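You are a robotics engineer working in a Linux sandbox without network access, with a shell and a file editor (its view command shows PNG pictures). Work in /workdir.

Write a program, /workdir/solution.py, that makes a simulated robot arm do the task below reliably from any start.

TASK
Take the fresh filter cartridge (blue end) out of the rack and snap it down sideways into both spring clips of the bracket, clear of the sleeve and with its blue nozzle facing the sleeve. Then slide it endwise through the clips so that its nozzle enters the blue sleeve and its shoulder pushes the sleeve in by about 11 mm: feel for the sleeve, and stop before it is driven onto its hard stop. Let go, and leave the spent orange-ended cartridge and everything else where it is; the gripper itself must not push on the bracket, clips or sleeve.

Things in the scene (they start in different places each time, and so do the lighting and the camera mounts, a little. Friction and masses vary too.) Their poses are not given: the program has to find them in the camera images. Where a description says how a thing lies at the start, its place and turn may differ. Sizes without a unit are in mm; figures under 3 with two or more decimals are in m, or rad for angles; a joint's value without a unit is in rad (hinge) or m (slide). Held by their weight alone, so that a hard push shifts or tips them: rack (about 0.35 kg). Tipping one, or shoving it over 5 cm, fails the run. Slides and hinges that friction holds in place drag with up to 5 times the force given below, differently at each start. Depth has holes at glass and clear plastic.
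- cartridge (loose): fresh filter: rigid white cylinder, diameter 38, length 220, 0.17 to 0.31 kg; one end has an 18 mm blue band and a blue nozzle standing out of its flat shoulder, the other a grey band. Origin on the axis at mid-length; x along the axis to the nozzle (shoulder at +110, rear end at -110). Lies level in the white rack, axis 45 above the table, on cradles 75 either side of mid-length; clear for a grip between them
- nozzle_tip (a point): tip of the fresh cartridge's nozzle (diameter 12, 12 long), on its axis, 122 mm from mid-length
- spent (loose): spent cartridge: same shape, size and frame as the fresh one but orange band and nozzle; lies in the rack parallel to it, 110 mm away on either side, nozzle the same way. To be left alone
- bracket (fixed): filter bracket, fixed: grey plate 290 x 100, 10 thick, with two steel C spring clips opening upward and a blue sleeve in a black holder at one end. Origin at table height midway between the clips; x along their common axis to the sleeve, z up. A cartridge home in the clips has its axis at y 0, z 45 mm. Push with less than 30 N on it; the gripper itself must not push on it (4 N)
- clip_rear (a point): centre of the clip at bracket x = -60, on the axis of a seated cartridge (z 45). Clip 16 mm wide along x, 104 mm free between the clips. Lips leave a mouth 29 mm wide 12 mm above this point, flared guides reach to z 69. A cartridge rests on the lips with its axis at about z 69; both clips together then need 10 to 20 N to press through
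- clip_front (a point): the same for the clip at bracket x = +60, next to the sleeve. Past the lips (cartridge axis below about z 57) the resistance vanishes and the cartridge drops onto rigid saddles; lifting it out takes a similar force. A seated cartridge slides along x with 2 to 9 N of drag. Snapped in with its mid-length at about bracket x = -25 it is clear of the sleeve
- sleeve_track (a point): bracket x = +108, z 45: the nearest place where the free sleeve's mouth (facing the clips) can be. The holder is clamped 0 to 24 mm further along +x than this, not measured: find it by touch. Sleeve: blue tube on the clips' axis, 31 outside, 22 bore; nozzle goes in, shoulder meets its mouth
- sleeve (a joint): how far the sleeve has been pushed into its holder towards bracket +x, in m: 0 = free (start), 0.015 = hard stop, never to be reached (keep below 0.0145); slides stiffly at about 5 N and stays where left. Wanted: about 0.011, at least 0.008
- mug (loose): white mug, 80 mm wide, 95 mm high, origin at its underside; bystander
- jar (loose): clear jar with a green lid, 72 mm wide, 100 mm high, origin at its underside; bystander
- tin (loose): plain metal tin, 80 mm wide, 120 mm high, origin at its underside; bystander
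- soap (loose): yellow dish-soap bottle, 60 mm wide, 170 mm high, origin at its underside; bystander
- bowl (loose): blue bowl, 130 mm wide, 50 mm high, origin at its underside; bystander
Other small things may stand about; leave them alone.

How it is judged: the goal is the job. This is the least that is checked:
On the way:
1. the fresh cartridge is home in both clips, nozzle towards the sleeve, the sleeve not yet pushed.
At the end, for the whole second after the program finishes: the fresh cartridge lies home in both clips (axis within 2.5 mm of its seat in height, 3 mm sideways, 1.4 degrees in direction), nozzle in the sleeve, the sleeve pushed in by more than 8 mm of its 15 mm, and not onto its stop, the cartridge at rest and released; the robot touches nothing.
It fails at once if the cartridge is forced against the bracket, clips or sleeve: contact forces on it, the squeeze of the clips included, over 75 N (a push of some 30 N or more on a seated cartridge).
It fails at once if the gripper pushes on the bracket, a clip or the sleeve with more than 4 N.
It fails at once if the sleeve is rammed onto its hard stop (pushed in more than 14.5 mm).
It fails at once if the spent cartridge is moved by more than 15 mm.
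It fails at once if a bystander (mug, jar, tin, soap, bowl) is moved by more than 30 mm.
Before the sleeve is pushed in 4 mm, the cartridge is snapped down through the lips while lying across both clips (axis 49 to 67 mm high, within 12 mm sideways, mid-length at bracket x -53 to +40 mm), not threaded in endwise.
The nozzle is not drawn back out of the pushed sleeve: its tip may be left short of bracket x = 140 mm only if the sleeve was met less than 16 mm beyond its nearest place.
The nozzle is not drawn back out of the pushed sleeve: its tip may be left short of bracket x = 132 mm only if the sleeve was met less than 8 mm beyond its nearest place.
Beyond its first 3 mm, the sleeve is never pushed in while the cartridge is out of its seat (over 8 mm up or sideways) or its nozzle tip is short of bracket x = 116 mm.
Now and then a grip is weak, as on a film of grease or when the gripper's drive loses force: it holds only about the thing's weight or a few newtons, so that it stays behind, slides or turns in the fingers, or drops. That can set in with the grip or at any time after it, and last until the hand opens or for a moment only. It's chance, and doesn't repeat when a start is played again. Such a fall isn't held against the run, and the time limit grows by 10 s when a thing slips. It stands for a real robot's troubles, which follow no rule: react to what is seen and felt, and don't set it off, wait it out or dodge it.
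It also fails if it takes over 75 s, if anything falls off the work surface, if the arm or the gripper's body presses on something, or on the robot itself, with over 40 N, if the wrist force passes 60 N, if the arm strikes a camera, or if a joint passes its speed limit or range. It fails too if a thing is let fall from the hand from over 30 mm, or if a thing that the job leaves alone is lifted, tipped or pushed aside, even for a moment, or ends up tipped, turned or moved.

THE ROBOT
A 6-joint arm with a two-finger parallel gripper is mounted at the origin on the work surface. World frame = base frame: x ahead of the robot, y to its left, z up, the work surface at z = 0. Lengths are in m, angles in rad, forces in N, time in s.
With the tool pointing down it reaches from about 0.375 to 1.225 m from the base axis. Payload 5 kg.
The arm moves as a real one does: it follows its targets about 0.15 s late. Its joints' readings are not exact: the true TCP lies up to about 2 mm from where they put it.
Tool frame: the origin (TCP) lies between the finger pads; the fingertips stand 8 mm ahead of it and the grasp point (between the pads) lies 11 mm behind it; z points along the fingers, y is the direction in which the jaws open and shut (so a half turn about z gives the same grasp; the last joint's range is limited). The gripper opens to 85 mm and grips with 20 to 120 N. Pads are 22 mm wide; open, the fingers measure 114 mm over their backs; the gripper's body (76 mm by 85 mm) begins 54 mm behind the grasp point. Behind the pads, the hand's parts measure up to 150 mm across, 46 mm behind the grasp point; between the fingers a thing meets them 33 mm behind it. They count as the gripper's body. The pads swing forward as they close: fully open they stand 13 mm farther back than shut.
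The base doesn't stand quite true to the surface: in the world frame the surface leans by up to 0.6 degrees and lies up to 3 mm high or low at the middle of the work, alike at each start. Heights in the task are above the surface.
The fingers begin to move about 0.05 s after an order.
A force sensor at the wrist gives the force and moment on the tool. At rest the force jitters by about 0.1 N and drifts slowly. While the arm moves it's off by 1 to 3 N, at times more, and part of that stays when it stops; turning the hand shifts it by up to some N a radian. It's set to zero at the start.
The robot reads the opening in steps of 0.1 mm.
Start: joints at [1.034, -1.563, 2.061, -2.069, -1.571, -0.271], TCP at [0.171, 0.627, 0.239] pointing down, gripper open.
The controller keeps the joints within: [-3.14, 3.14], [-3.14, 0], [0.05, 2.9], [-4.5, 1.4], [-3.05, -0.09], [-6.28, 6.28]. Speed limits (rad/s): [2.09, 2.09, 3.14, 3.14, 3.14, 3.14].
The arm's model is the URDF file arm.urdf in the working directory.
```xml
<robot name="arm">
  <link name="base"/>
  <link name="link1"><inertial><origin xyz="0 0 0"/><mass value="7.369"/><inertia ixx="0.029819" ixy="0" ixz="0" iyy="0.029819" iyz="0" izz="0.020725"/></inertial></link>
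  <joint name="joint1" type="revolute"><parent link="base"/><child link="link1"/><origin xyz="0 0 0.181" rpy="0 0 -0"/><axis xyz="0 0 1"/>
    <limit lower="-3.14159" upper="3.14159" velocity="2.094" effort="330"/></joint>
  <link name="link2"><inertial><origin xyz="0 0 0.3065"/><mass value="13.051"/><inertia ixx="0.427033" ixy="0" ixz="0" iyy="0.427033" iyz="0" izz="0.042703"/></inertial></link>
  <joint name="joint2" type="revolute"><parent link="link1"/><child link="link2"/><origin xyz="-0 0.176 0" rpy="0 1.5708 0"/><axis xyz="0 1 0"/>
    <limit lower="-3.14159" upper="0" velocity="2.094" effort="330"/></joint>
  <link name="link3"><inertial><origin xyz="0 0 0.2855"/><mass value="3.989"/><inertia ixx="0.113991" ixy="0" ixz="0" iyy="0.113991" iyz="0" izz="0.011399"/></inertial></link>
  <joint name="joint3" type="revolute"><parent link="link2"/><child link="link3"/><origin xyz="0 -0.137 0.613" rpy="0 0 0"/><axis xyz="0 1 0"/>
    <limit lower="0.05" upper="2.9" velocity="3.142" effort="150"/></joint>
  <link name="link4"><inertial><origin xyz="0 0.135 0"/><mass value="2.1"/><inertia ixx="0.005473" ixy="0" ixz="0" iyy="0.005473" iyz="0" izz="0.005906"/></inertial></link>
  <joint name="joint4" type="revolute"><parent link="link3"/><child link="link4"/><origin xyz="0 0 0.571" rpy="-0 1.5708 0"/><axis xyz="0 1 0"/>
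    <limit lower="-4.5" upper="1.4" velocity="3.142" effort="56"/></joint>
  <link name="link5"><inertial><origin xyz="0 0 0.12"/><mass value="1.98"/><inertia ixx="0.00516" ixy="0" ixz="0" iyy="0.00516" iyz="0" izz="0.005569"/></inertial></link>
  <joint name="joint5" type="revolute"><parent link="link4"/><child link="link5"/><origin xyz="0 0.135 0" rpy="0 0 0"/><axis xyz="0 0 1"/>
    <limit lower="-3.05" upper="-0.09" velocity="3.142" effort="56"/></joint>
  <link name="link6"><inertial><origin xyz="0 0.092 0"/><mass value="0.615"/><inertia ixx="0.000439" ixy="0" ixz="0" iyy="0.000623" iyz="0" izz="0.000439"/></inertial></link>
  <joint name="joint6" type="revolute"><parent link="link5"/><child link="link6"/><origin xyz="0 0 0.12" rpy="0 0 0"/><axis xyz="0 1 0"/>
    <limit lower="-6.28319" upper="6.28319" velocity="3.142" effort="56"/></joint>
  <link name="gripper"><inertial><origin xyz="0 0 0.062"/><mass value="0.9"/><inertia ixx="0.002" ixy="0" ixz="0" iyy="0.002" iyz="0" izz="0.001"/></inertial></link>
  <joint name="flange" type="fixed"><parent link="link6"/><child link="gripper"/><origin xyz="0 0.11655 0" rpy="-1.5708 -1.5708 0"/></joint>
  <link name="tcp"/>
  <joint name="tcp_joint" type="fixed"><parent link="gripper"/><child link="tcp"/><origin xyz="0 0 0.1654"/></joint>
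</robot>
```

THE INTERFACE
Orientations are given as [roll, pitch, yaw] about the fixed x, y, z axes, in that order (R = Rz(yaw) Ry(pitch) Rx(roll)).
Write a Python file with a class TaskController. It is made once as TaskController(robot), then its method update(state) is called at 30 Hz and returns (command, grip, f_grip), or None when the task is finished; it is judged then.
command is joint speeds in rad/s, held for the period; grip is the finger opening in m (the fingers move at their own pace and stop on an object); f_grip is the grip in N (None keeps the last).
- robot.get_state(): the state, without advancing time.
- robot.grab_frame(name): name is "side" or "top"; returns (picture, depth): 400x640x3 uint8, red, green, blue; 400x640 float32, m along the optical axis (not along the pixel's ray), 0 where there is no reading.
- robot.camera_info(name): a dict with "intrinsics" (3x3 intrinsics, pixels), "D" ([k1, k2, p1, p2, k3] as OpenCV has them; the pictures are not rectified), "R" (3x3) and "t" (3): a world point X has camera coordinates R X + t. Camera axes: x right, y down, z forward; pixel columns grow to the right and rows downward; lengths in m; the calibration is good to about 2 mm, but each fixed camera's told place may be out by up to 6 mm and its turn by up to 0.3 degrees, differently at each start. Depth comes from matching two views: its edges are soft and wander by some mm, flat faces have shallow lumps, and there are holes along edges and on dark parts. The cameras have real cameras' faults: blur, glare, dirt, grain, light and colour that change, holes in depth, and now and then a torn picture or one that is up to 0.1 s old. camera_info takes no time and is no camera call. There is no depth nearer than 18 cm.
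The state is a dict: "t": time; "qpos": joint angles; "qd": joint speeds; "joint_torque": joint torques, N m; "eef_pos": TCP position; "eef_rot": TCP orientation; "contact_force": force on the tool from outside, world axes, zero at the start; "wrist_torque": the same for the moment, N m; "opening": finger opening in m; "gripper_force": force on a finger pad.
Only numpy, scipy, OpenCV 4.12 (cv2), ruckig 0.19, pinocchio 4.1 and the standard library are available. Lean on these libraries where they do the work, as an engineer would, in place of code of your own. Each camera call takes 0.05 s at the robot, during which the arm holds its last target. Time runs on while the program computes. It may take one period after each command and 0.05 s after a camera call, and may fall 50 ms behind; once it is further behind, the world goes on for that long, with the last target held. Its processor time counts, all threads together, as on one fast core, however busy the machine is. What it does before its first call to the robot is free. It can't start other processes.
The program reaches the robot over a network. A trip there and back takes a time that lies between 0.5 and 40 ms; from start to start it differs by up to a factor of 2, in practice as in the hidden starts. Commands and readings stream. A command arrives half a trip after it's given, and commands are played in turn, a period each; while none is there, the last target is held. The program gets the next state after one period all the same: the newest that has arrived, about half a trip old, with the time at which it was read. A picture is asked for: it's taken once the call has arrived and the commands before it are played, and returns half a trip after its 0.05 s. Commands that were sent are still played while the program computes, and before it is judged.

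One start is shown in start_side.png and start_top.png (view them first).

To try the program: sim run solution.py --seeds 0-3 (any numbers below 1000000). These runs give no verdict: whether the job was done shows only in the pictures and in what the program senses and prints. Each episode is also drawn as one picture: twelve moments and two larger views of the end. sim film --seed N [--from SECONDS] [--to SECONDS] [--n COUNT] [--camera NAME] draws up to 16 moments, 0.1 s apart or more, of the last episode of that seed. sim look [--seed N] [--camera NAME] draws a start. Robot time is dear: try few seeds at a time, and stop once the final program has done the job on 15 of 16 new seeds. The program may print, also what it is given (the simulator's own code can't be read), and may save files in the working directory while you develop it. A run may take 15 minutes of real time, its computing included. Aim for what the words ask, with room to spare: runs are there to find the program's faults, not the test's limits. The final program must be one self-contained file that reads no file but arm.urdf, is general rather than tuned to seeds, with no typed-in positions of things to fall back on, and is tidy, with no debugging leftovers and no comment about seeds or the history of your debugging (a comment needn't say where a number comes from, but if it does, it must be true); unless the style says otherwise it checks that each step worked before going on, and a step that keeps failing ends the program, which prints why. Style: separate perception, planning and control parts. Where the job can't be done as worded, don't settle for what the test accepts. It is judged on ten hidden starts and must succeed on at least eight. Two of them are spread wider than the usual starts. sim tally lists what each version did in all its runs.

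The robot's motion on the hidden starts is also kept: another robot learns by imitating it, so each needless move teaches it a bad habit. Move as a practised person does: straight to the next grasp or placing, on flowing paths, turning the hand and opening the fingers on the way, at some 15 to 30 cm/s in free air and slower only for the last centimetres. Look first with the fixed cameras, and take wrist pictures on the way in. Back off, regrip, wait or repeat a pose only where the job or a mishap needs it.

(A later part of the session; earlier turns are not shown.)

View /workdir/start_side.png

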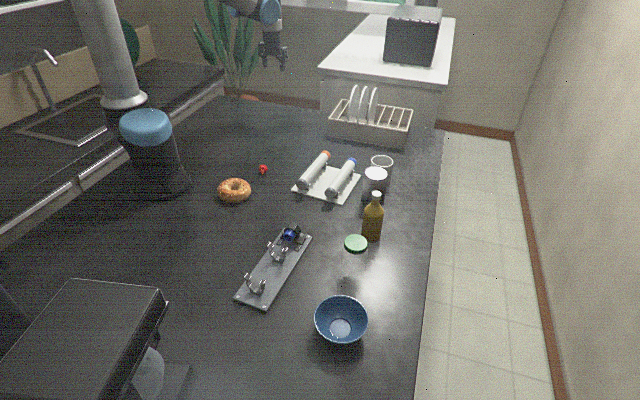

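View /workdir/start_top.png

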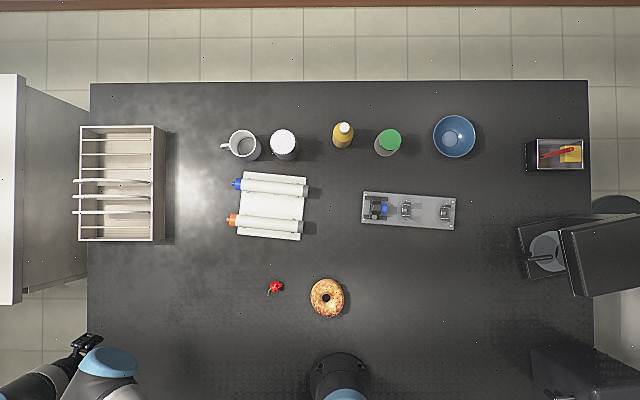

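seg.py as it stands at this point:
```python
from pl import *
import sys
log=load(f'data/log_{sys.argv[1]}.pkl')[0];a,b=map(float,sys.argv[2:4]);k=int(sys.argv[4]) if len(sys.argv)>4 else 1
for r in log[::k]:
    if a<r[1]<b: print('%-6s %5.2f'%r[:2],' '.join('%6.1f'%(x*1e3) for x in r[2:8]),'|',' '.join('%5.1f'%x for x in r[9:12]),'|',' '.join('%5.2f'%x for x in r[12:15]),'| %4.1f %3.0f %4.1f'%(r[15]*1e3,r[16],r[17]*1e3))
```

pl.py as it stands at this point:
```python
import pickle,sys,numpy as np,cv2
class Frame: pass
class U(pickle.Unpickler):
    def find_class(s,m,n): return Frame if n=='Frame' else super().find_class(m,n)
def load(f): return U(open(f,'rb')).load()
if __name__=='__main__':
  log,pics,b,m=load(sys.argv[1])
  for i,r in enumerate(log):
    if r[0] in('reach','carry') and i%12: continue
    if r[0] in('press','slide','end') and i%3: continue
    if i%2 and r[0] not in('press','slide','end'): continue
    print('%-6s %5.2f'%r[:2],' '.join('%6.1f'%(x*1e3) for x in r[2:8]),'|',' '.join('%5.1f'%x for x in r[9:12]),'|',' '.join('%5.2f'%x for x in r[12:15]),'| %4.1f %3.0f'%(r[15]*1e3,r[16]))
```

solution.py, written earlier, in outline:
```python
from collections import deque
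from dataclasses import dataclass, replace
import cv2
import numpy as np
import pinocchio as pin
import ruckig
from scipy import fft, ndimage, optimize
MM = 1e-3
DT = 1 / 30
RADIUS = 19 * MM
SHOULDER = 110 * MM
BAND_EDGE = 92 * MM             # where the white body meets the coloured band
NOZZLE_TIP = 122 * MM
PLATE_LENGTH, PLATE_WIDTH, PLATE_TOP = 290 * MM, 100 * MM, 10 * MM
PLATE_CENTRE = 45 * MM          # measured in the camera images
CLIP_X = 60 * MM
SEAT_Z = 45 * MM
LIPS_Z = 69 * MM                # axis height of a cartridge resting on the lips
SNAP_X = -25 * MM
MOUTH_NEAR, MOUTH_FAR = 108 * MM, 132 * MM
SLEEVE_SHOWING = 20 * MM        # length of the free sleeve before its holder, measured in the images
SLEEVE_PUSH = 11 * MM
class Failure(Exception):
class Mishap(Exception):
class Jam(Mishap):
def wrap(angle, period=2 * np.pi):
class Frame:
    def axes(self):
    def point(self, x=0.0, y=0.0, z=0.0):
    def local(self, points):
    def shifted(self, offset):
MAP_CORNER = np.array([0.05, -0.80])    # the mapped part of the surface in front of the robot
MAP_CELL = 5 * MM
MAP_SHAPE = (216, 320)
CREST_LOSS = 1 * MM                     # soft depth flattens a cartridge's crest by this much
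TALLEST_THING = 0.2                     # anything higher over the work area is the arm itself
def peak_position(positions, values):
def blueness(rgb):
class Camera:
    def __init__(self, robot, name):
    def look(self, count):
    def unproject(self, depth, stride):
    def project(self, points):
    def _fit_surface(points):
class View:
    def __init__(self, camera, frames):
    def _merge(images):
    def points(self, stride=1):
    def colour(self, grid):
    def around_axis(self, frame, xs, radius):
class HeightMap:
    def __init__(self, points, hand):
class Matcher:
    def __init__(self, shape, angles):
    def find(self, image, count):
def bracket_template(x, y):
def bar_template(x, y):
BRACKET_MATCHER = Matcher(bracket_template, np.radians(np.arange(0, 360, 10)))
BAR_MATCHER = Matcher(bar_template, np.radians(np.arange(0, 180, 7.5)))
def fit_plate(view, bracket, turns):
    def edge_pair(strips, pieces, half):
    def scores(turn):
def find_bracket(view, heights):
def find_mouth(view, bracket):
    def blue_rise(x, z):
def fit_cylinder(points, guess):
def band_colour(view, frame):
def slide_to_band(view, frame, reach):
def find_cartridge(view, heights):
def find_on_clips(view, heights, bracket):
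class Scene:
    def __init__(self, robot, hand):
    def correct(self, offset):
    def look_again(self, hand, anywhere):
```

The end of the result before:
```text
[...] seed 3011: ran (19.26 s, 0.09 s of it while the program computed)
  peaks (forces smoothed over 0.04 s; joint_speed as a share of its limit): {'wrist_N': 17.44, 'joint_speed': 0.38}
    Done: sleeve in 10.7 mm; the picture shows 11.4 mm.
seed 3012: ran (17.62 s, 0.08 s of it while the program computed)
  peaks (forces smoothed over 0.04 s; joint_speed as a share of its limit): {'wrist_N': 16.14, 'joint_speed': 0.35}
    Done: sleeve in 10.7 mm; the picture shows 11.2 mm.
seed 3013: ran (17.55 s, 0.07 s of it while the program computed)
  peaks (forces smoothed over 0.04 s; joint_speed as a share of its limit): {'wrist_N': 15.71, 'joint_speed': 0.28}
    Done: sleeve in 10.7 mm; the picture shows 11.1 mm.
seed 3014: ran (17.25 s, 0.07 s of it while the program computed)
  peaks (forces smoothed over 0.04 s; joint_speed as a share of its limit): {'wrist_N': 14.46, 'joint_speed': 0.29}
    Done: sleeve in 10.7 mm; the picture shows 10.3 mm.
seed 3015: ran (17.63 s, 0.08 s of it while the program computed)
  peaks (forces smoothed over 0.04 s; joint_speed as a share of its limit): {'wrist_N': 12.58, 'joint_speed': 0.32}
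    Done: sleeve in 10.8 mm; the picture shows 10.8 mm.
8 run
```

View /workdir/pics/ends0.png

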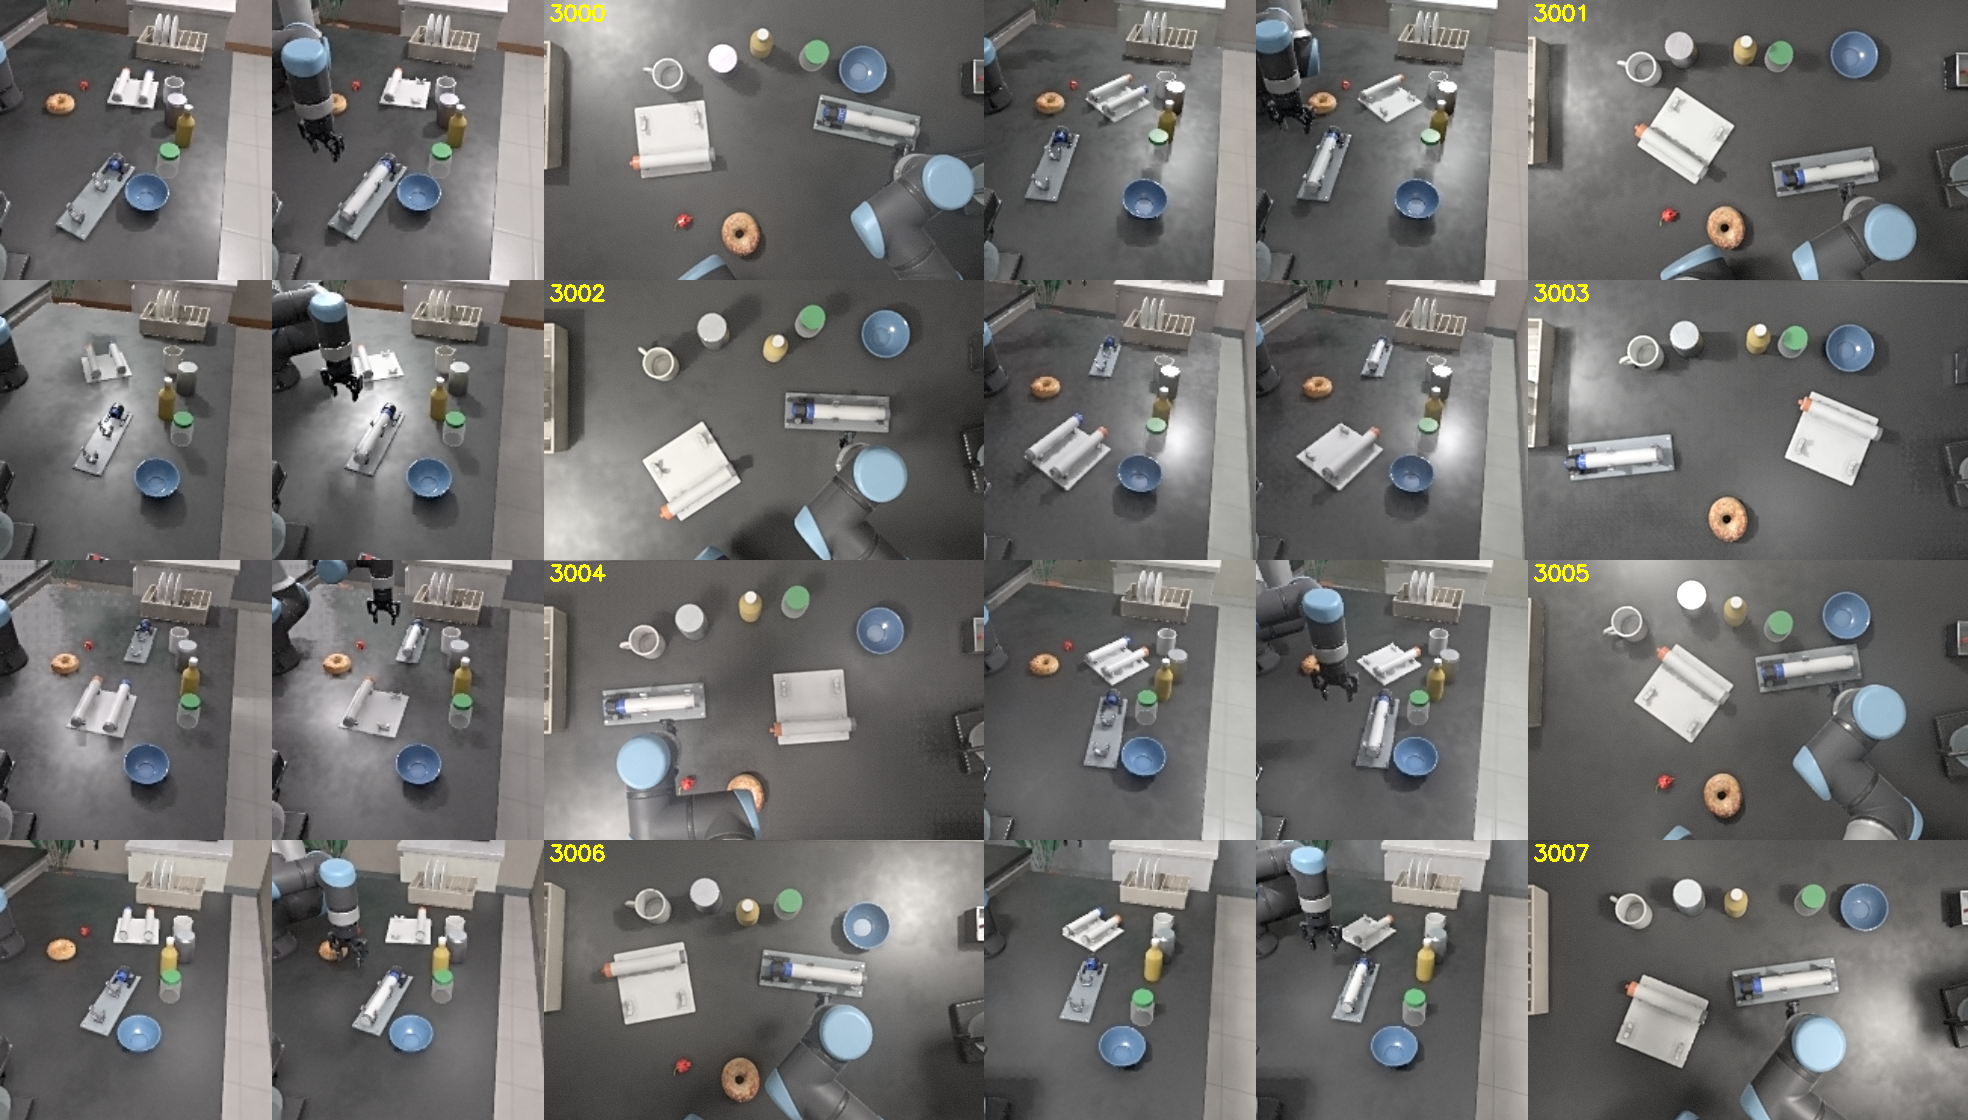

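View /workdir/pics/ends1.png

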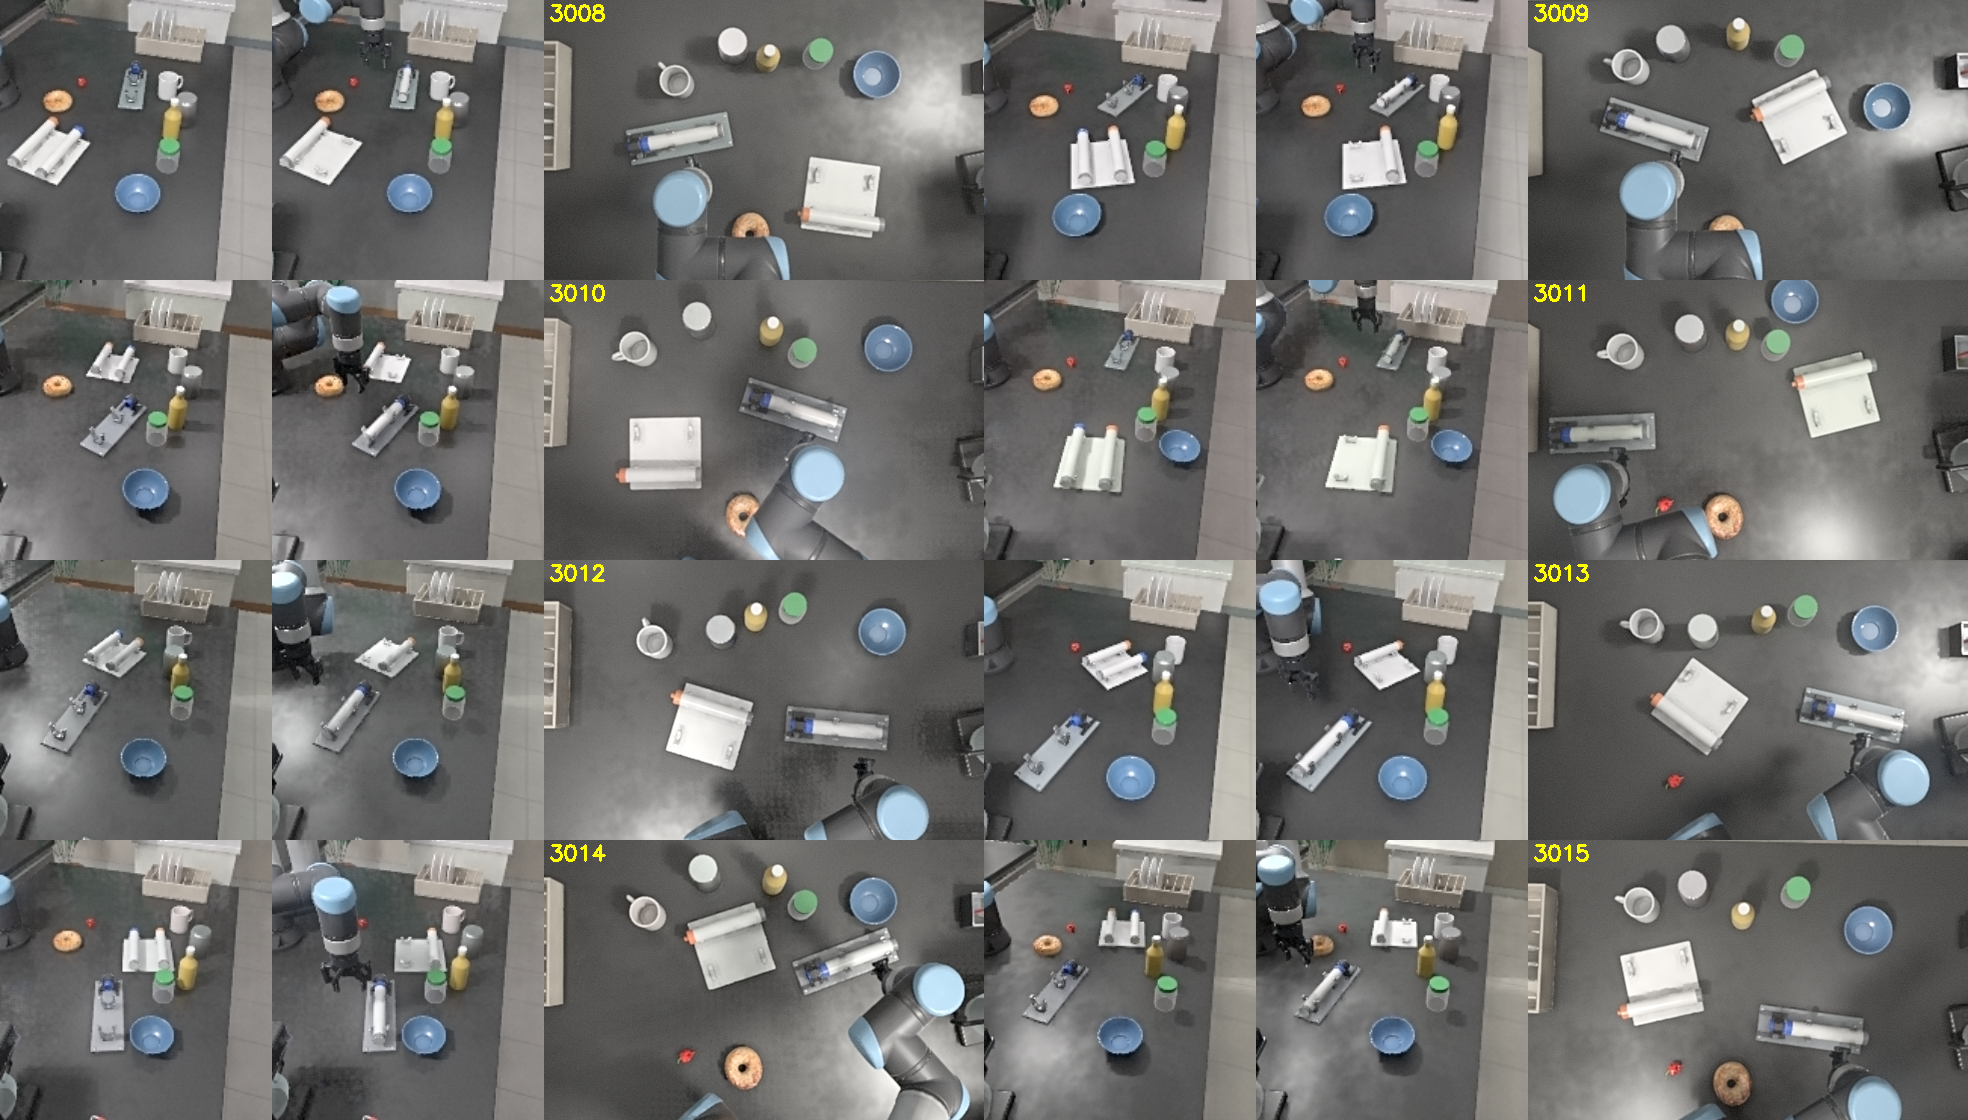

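```bash
cd /workdir; cp solution.py final16.py; for s in 3003 3005 3009; do sim run dev.py --seeds $s | grep -v -e drawn -e printed; done
```

```text
seed 3003: ran (18.95 s, 0.11 s of it while the program computed)
  peaks (forces smoothed over 0.04 s; joint_speed as a share of its limit): {'wrist_N': 15.74, 'joint_speed': 0.42}
      look t=17.5 on_clips True z 44.5 pitch -0.2 felt 10.7 seen 9.5 mouth 134.8
    Done: sleeve in 10.7 mm; the picture shows 9.5 mm.
      log 4324 gripshift 0.0 press Fz 15.2/-4.3 Fy 6.8 dy 2.3 dyaw -0.83 seat 43.6 | land 5.1 push 16.2 Fy 2.7 x -26.0..29.2
1 run
seed 3005: ran (33.24 s, 0.07 s of it while the program computed)
  peaks (forces smoothed over 0.04 s; joint_speed as a share of its limit): {'wrist_N': 17.24, 'joint_speed': 0.31}
    Mishap: the cartridge was not felt to snap in.
      look t=11.3 on_clips True z 71.0 pitch -1.2 felt 0.0 seen 22.8 mouth 130.1
    Mishap: the sleeve was not felt where it should be.
      look t=23.6 on_clips True z 45.8 pitch -0.3 felt 0.0 seen -47.1 mouth 130.1
      look t=31.8 on_clips True z 44.9 pitch -0.2 felt 10.7 seen 11.3 mouth 130.1
    Done: sleeve in 10.7 mm; the picture shows 11.3 mm.
      log 6267 gripshift 455.3 press Fz 18.1/-2.0 Fy 8.1 dy -7.6 dyaw 0.00 seat 45.2 | land 2.7 push 14.6 Fy 2.4 x -28.4..39.7
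1 run
seed 3009: ran (23.14 s, 0.07 s of it while the program computed)
  peaks (forces smoothed over 0.04 s; joint_speed as a share of its limit): {'wrist_N': 20.27, 'joint_speed': 0.36}
    Mishap: the cartridge was not felt to snap in.
      look t=11.6 on_clips True z 68.6 pitch -0.1 felt 0.0 seen -33.6 mouth 121.2
      look t=21.7 on_clips True z 44.6 pitch -0.3 felt 10.8 seen 11.9 mouth 121.2
    Done: sleeve in 10.8 mm; the picture shows 11.9 mm.
      log 5502 gripshift 361.9 press Fz 21.1/-2.2 Fy 9.6 dy 5.3 dyaw -0.12 seat 43.0 | land 9.1 push 18.6 Fy 2.4 x -19.5..27.0
1 run
```

```bash
cd /workdir; python3 seg.py 6267 6.8 10 2 | grep -v let_go; echo; python3 seg.py 5502 7.4 10.3 2| grep -v let_go; python3 - <<'E'
from pl import load
from solution import *
class Rb:
    def __init__(s,d): s.d=d;s.fr=list(d['fr'])
    def camera_info(s,n): return s.d['info'][n]
    def grab_frame(s,n): return s.fr.pop(0)[1]
rows=[]
for n,k in (('6267',4),('6267',7),('5502',4),('4324',4)):
    log,d=load(f'data/log_{n}.pkl')[:2];r=Rb(d);sc=Scene(r,np.array([.17,.63,.25]));b=sc.bracket
    v=View(sc.top,[f[1] for f in d['fr'][k:k+3]]);H=HeightMap(v.points(),np.array([0,0,1.]));c=find_on_clips(v,H,b)
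    L=b.local(H.points);x,_,z=L[(abs(L[:,0])<.075)&(abs(L[:,1])<.006)].T;p=np.polyfit(x,z,1);print(n,len(x),p,np.std(z-np.polyval(p,x)),sc.top.offset)
    x,y=np.meshgrid(np.arange(-180,220,.4)*MM,np.arange(-60,60,.4)*MM)
    p=v.colour(b.point(x,y,c.origin[2]+.016)).astype(np.uint8).copy();m=b.local(c.origin)[0]*1e3
    for l in(-110,92,110): cv2.line(p,(int((l+m+180)*2.5),0),(int((l+m+180)*2.5),300),(255,0,0))
    hm=cv2.remap(H.grid,*[np.float32((b.point(x,y,0)[...,i]-MAP_CORNER[i])/MAP_CELL) for i in(1,0)],1)
    rows.append(np.hstack([p,cv2.applyColorMap(np.uint8(np.clip(hm*2550,0,255)),cv2.COLORMAP_TURBO)[...,::-1]]))
    if k==4: print([ (r[0],round(r[1],1),round(r[2]*1e3)) for i,r in enumerate(log) if i==0 or log[i-1][0]!=r[0]])
cv2.imwrite('pics/a.png',np.vstack(rows)[...,::-1])
E
```

View /workdir/pics/a.png

```text
carry   6.83   64.8   17.6  135.0   16.8   10.9  135.0 |   0.2   0.7   1.1 | -0.00  0.04  0.00 | 36.0  80  0.0
carry   6.89   46.4   14.9  135.0    3.0    8.9  134.8 |  -0.7   1.7   0.3 | -0.01  0.09 -0.01 | 36.0  80  0.0
carry   6.96   29.0   12.4  134.9   -7.5    7.4  133.0 |  -0.9   0.6   0.4 | -0.02  0.16 -0.02 | 36.0  80  0.0
carry   7.03   13.8   10.2  134.7  -14.6    6.3  128.4 |  -1.0   0.4   0.3 | -0.03  0.20 -0.00 | 36.0  80  0.0
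carry   7.09    1.3    8.4  133.5  -18.4    5.8  120.5 |  -1.8  -0.1   1.3 | -0.03  0.22 -0.00 | 36.0  80  0.0
carry   7.16   -8.1    7.1  130.3  -19.7    5.6  110.7 |  -1.6   0.2   1.7 | -0.03  0.22 -0.00 | 36.0  80  0.0
carry   7.22  -14.2    6.2  124.4  -19.8    5.6  100.5 |  -1.7   1.1   1.3 | -0.03  0.21 -0.00 | 36.0  80  0.0
carry   7.29  -17.6    5.8  116.3  -19.8    5.6   91.2 |  -1.5   1.0   1.0 | -0.01  0.14 -0.01 | 36.0  80  0.0
carry   7.36  -19.0    5.6  106.9  -19.8    5.6   84.5 |  -0.3   0.4   0.4 | -0.02  0.09 -0.01 | 36.0  80  0.0
carry   7.42  -19.5    5.7   97.6  -19.8    5.6   81.1 |  -0.5   0.1  -1.1 | -0.02  0.05 -0.01 | 36.0  80  0.0
carry   7.49  -19.6    5.8   89.8  -19.8    5.6   80.1 |   0.5  -0.3  -0.9 | -0.01  0.04 -0.02 | 36.0  80  0.0
carry   7.56  -19.5    5.8   84.5  -19.8    5.6   80.0 |  -0.7   0.6  -1.2 | -0.00  0.03 -0.01 | 36.0  80  0.0
press   7.62  -19.6    5.8   81.6  -19.8    5.6   79.0 |  -0.6   0.3  -0.1 | -0.00  0.03 -0.02 | 36.0  80  0.0
press   7.69  -19.6    5.8   80.3  -19.8    5.6   78.0 |  -0.8   0.5   0.2 | -0.02  0.03 -0.02 | 36.0  80  0.0
press   7.76  -19.7    5.7   79.4  -19.8    5.6   77.0 |  -0.4   0.3   0.5 | -0.00  0.04 -0.02 | 36.0  80  0.0
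press   7.83  -19.7    5.7   78.5  -19.8    5.6   76.0 |  -0.3   0.5   0.4 | -0.01  0.03 -0.02 | 36.0  80  0.0
press   7.89  -19.7    5.7   77.5  -19.8    5.6   75.0 |   0.1  -0.0   0.1 |  0.00  0.00 -0.00 | 36.0  80  0.0
press   7.96  -19.7    5.7   76.5  -19.8    5.6   73.9 |  -0.0   0.0   0.4 |  0.00 -0.00  0.00 | 36.0  80  0.0
press   8.03  -19.7    5.7   75.5  -19.8    5.6   72.8 |  -0.7  -0.1   0.3 | -0.00 -0.00 -0.00 | 36.0  80  0.0
press   8.09  -19.7    5.7   74.4  -19.8    5.6   71.8 |  -0.4   0.3  -0.2 |  0.00  0.00  0.01 | 36.0  80  0.0
press   8.16  -19.9    5.4   73.6  -19.8    5.5   70.7 |   0.5  -1.9   7.8 | -0.49 -0.22  0.01 | 36.0  81  0.0
press   8.22  -20.2    5.0   73.1  -19.8    5.3   69.9 |   0.6  -3.5  12.5 | -0.91 -0.30  0.01 | 36.0  81  0.0
press   8.29  -20.4    4.6   72.4  -19.8    5.0   69.3 |   0.7  -5.2  15.9 | -1.34 -0.36  0.01 | 36.0  82  0.0
press   8.36  -20.6    4.2   71.8  -19.8    4.7   69.1 |   0.7  -6.5  17.5 | -1.69 -0.39  0.03 | 36.0  82  0.0
press   8.43  -20.7    3.9   71.3  -19.8    4.2   68.8 |   0.4  -7.3  17.7 | -1.90 -0.31  0.03 | 36.0  82  0.0
press   8.49  -20.8    3.5   70.9  -19.8    3.7   68.6 |   0.3  -7.6  17.4 | -2.05 -0.24  0.01 | 36.0  82  0.0
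press   8.56  -20.8    3.1   70.6  -19.8    3.2   68.4 |  -0.3  -8.1  15.8 | -2.08 -0.16 -0.02 | 36.0  82  0.0
press   8.62  -20.8    2.7   70.3  -19.8    2.7   68.2 |  -0.1  -8.1  14.8 | -2.11 -0.17 -0.02 | 36.0  82  0.0
press   8.69  -20.7    2.3   70.0  -19.8    2.2   68.0 |  -0.3  -8.0  13.4 | -2.05 -0.11 -0.03 | 36.0  81  0.0
press   8.76  -20.7    1.9   69.7  -19.8    1.8   67.8 |  -0.5  -7.7  12.4 | -2.01 -0.13 -0.05 | 36.0  81  0.0
press   8.82  -20.6    1.4   69.4  -19.8    1.3   67.6 |  -0.4  -7.3  11.5 | -1.89 -0.08 -0.02 | 36.0  81  0.0
press   8.89  -20.5    1.0   69.0  -19.8    0.9   67.4 |  -0.5  -6.9  10.4 | -1.86 -0.10 -0.06 | 36.0  81  0.0
press   8.96  -20.5    0.6   68.7  -19.8    0.4   67.1 |  -0.4  -7.0   9.3 | -1.76 -0.09 -0.06 | 36.0  81  0.0
press   9.03  -20.4    0.2   68.5  -19.8    0.0   66.9 |  -0.4  -6.4   9.1 | -1.66 -0.12 -0.07 | 36.0  81  0.0
press   9.09  -20.4   -0.1   68.1  -19.8   -0.1   66.6 |  -0.7  -5.9   8.2 | -1.57 -0.08 -0.07 | 36.0  81  0.0
press   9.16  -20.3   -0.4   67.8  -19.8   -0.2   66.3 |  -0.5  -5.9   7.6 | -1.54 -0.12 -0.07 | 36.0  81  0.0
press   9.22  -20.3   -0.7   67.5  -19.8   -0.3   65.9 |   0.0  -5.6   7.8 | -1.56 -0.14 -0.08 | 36.0  81  0.0
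press   9.29  -20.3   -0.8   67.2  -19.8   -0.4   65.6 |  -0.3  -6.0   7.8 | -1.61 -0.15 -0.08 | 36.0  81  0.0
press   9.36  -20.3   -1.0   66.9  -19.8   -0.5   65.2 |   0.1  -5.7   8.5 | -1.56 -0.20 -0.14 | 36.0  81  0.0
press   9.43  -20.3   -1.1   66.6  -19.8   -0.6   64.8 |   0.2  -5.4   9.2 | -1.49 -0.21 -0.18 | 36.0  81  0.0
press   9.49  -20.3   -1.2   66.2  -19.8   -0.7   64.3 |   0.0  -5.4   9.7 | -1.43 -0.20 -0.22 | 36.0  81  0.0
press   9.56  -20.4   -1.3   65.9  -19.8   -0.8   63.9 |   0.0  -5.1  10.1 | -1.38 -0.19 -0.25 | 36.0  81  0.0
press   9.62  -20.4   -1.5   65.5  -19.8   -0.8   65.5 |   0.0  -4.9  11.2 | -1.23 -0.19 -0.26 | 36.0  81  0.0

carry   7.42 -176.8  -55.2  134.9 -132.1  -40.2  135.0 |  -0.3   0.4   0.9 |  0.01  0.00  0.00 | 35.6  80  0.0
carry   7.49 -159.2  -49.4  134.9 -114.6  -34.4  135.0 |   0.1   0.2   1.2 |  0.01  0.00 -0.00 | 35.6  80  0.0
carry   7.56 -141.7  -43.7  134.9  -97.0  -28.7  135.0 |   0.6   0.4   2.0 | -0.00  0.00  0.01 | 35.6  80  0.0
carry   7.62 -124.1  -37.9  134.9  -79.5  -22.9  135.0 |  -0.1   0.1   0.4 | -0.00  0.00  0.01 | 35.6  80  0.0
carry   7.69 -106.6  -32.2  134.9  -62.7  -17.5  135.0 |  -0.7   0.3   0.7 |  0.01  0.00  0.01 | 35.6  80  0.0
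carry   7.76  -89.2  -26.4  134.9  -48.0  -12.6  135.0 |   0.9   0.6   0.6 |  0.02 -0.03 -0.00 | 35.6  80  0.0
carry   7.83  -72.4  -20.9  134.9  -36.3   -8.8  134.2 |   1.3   0.2   0.6 |  0.04 -0.08  0.00 | 35.6  80  0.0
carry   7.89  -57.1  -15.9  134.8  -27.7   -6.0  131.1 |   2.2   0.3   0.3 |  0.06 -0.13 -0.00 | 35.6  80  0.0
carry   7.96  -44.2  -11.6  134.1  -22.3   -4.2  124.8 |   1.5   0.3   1.2 |  0.07 -0.16 -0.00 | 35.6  80  0.0
carry   8.03  -34.1   -8.3  131.7  -19.7   -3.3  115.8 |   1.1   0.7   1.8 |  0.07 -0.17 -0.00 | 35.6  80  0.0
carry   8.09  -26.9   -6.0  126.9  -19.1   -3.1  105.6 |   0.2   0.1   1.1 |  0.07 -0.17 -0.00 | 35.6  80  0.0
carry   8.16  -22.6   -4.5  119.5  -19.1   -3.1   95.6 |   1.4   0.6   1.4 |  0.05 -0.13  0.01 | 35.6  80  0.0
carry   8.22  -20.4   -3.7  110.5  -19.1   -3.1   87.4 |   0.3  -0.4   1.1 |  0.04 -0.08  0.00 | 35.6  80  0.0
carry   8.29  -19.6   -3.3  100.9  -19.1   -3.1   82.4 |   0.6  -0.0   0.2 |  0.02 -0.03  0.01 | 35.6  80  0.0
carry   8.36  -19.3   -3.1   92.5  -19.1   -3.1   80.4 |   0.6  -0.1   0.1 |  0.02 -0.01  0.00 | 35.6  80  0.0
carry   8.43  -19.2   -2.9   86.2  -19.1   -3.1   80.0 |   0.4   0.6  -0.4 |  0.01  0.00  0.00 | 35.6  80  0.0
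press   8.49  -19.2   -2.8   82.6  -19.1   -3.1   79.5 |   0.2  -0.0  -0.0 |  0.01  0.01  0.01 | 35.6  80  0.0
press   8.56  -19.2   -2.8   80.8  -19.1   -3.1   78.5 |   0.2   0.0   0.5 |  0.01  0.00  0.01 | 35.6  80  0.0
press   8.62  -19.1   -3.0   79.9  -19.1   -3.1   77.5 |   0.2  -0.0   0.7 |  0.00 -0.01  0.01 | 35.6  80  0.0
press   8.69  -19.1   -3.0   78.9  -19.1   -3.1   76.5 |   0.2   0.1   0.6 |  0.02 -0.00  0.00 | 35.6  80  0.0
press   8.76  -19.1   -3.0   77.9  -19.1   -3.1   75.5 |   0.2   0.1   0.6 |  0.01 -0.00  0.01 | 35.6  80  0.0
press   8.82  -19.1   -3.0   76.9  -19.1   -3.1   74.4 |  -0.3  -0.1  -0.1 |  0.00 -0.00 -0.01 | 35.6  80  0.0
press   8.89  -19.1   -3.0   75.9  -19.1   -3.1   73.4 |  -0.1  -0.1  -0.0 | -0.00  0.00 -0.00 | 35.6  80  0.0
press   8.96  -19.1   -3.0   74.9  -19.1   -3.1   72.3 |   0.0  -0.1   0.1 | -0.00  0.00 -0.00 | 35.6  80  0.0
press   9.03  -19.1   -3.0   73.8  -19.1   -3.1   71.2 |  -0.3  -0.1   0.2 |  0.00  0.01 -0.00 | 35.6  80  0.0
press   9.09  -19.1   -3.0   72.8  -19.1   -3.1   70.2 |   0.2  -0.1   0.0 | -0.00  0.00  0.01 | 35.6  80  0.0
press   9.16  -19.0   -3.1   71.9  -19.1   -2.9   69.4 |  -0.7   4.6  13.1 |  1.24  0.24  0.03 | 35.7  81  0.0
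press   9.22  -18.9   -3.3   71.2  -19.1   -2.5   69.2 |  -1.2   7.6  19.1 |  2.12  0.25  0.05 | 35.7  82  0.0
press   9.29  -18.8   -3.2   70.5  -19.1   -1.9   69.0 |   0.2   8.9  18.9 |  2.50 -0.11  0.03 | 35.7  82  0.0
press   9.36  -18.8   -2.8   70.0  -19.1   -1.3   68.8 |   0.3   9.5  17.2 |  2.56 -0.24  0.02 | 35.7  82  0.0
press   9.43  -18.8   -2.2   69.6  -19.1   -0.7   68.6 |   0.5   9.1  16.8 |  2.49 -0.26  0.03 | 35.7  82  0.0
press   9.49  -18.8   -1.6   69.3  -19.1   -0.2   68.4 |   0.3   8.3  14.9 |  2.24 -0.24  0.05 | 35.7  81  0.0
press   9.56  -18.9   -1.0   69.0  -19.1    0.3   68.2 |   0.9   7.2  12.0 |  1.97 -0.26  0.05 | 35.7  81  0.0
press   9.62  -18.9   -0.4   68.7  -19.1    0.5   67.9 |   0.6   6.1   9.9 |  1.71 -0.23  0.05 | 35.7  81  0.0
press   9.69  -18.9    0.1   68.4  -19.1    0.6   67.4 |   0.5   5.1   8.3 |  1.47 -0.16  0.04 | 35.7  81  0.0
press   9.76  -19.0    0.5   68.0  -19.1    0.7   66.9 |   0.3   5.2   7.8 |  1.41 -0.09  0.05 | 35.6  81  0.0
press   9.82  -19.0    0.7   67.6  -19.1    0.8   66.5 |  -0.6   5.4   7.7 |  1.50 -0.05  0.03 | 35.6  81  0.0
press   9.89  -19.0    0.8   67.2  -19.1    0.9   66.0 |  -0.2   5.3   8.5 |  1.51 -0.06 -0.02 | 35.6  81  0.0
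press   9.96  -19.0    0.9   66.8  -19.1    1.0   65.6 |  -0.2   5.3   9.5 |  1.57 -0.05 -0.05 | 35.6  81  0.0
press  10.03  -19.0    1.0   66.4  -19.1    1.1   65.3 |   0.0   5.8   9.9 |  1.64 -0.10 -0.09 | 35.7  81  0.0
6267 204 [0.02089694 0.08814723] 0.002391190786358021 [0.00254708 0.00169454 0.        ]
[('reach', 0.0, 932), ('grip', 3.4, 431), ('carry', 4.6, 436), ('press', 7.6, -20), ('let_go', 9.7, -20), ('reach', 11.3, -7), ('grip', 12.9, 31), ('carry', 14.1, 30), ('press', 15.5, -28), ('slide', 19.4, -28), ('let_go', 21.9, 16), ('reach', 23.6, 25), ('grip', 25.4, -19), ('slide', 26.4, -20), ('let_go', 30.1, 40), ('end', 31.8, 45)]
6267 176 [0.00451496 0.06394147] 0.00219765368413691 [0.00254708 0.00169454 0.        ]
5502 220 [0.00235955 0.08665444] 0.0020380185219924405 [ 0.003713   -0.00516993  0.        ]
[('reach', 0.0, 302), ('grip', 4.5, -363), ('carry', 5.8, -360), ('press', 8.5, -19), ('let_go', 10.1, -19), ('reach', 11.6, -33), ('grip', 13.1, -20), ('press', 14.3, -19), ('slide', 16.9, -19), ('let_go', 20.0, 27), ('end', 21.7, -47)]
4324 211 [0.002744   0.06238237] 0.0022769280110077677 [-0.00116353 -0.00246906  0.        ]
[('reach', 0.0, 365), ('grip', 4.5, -519), ('carry', 5.5, -519), ('press', 8.6, -26), ('slide', 12.5, -26), ('let_go', 15.8, 29), ('end', 17.5, -29)]
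```

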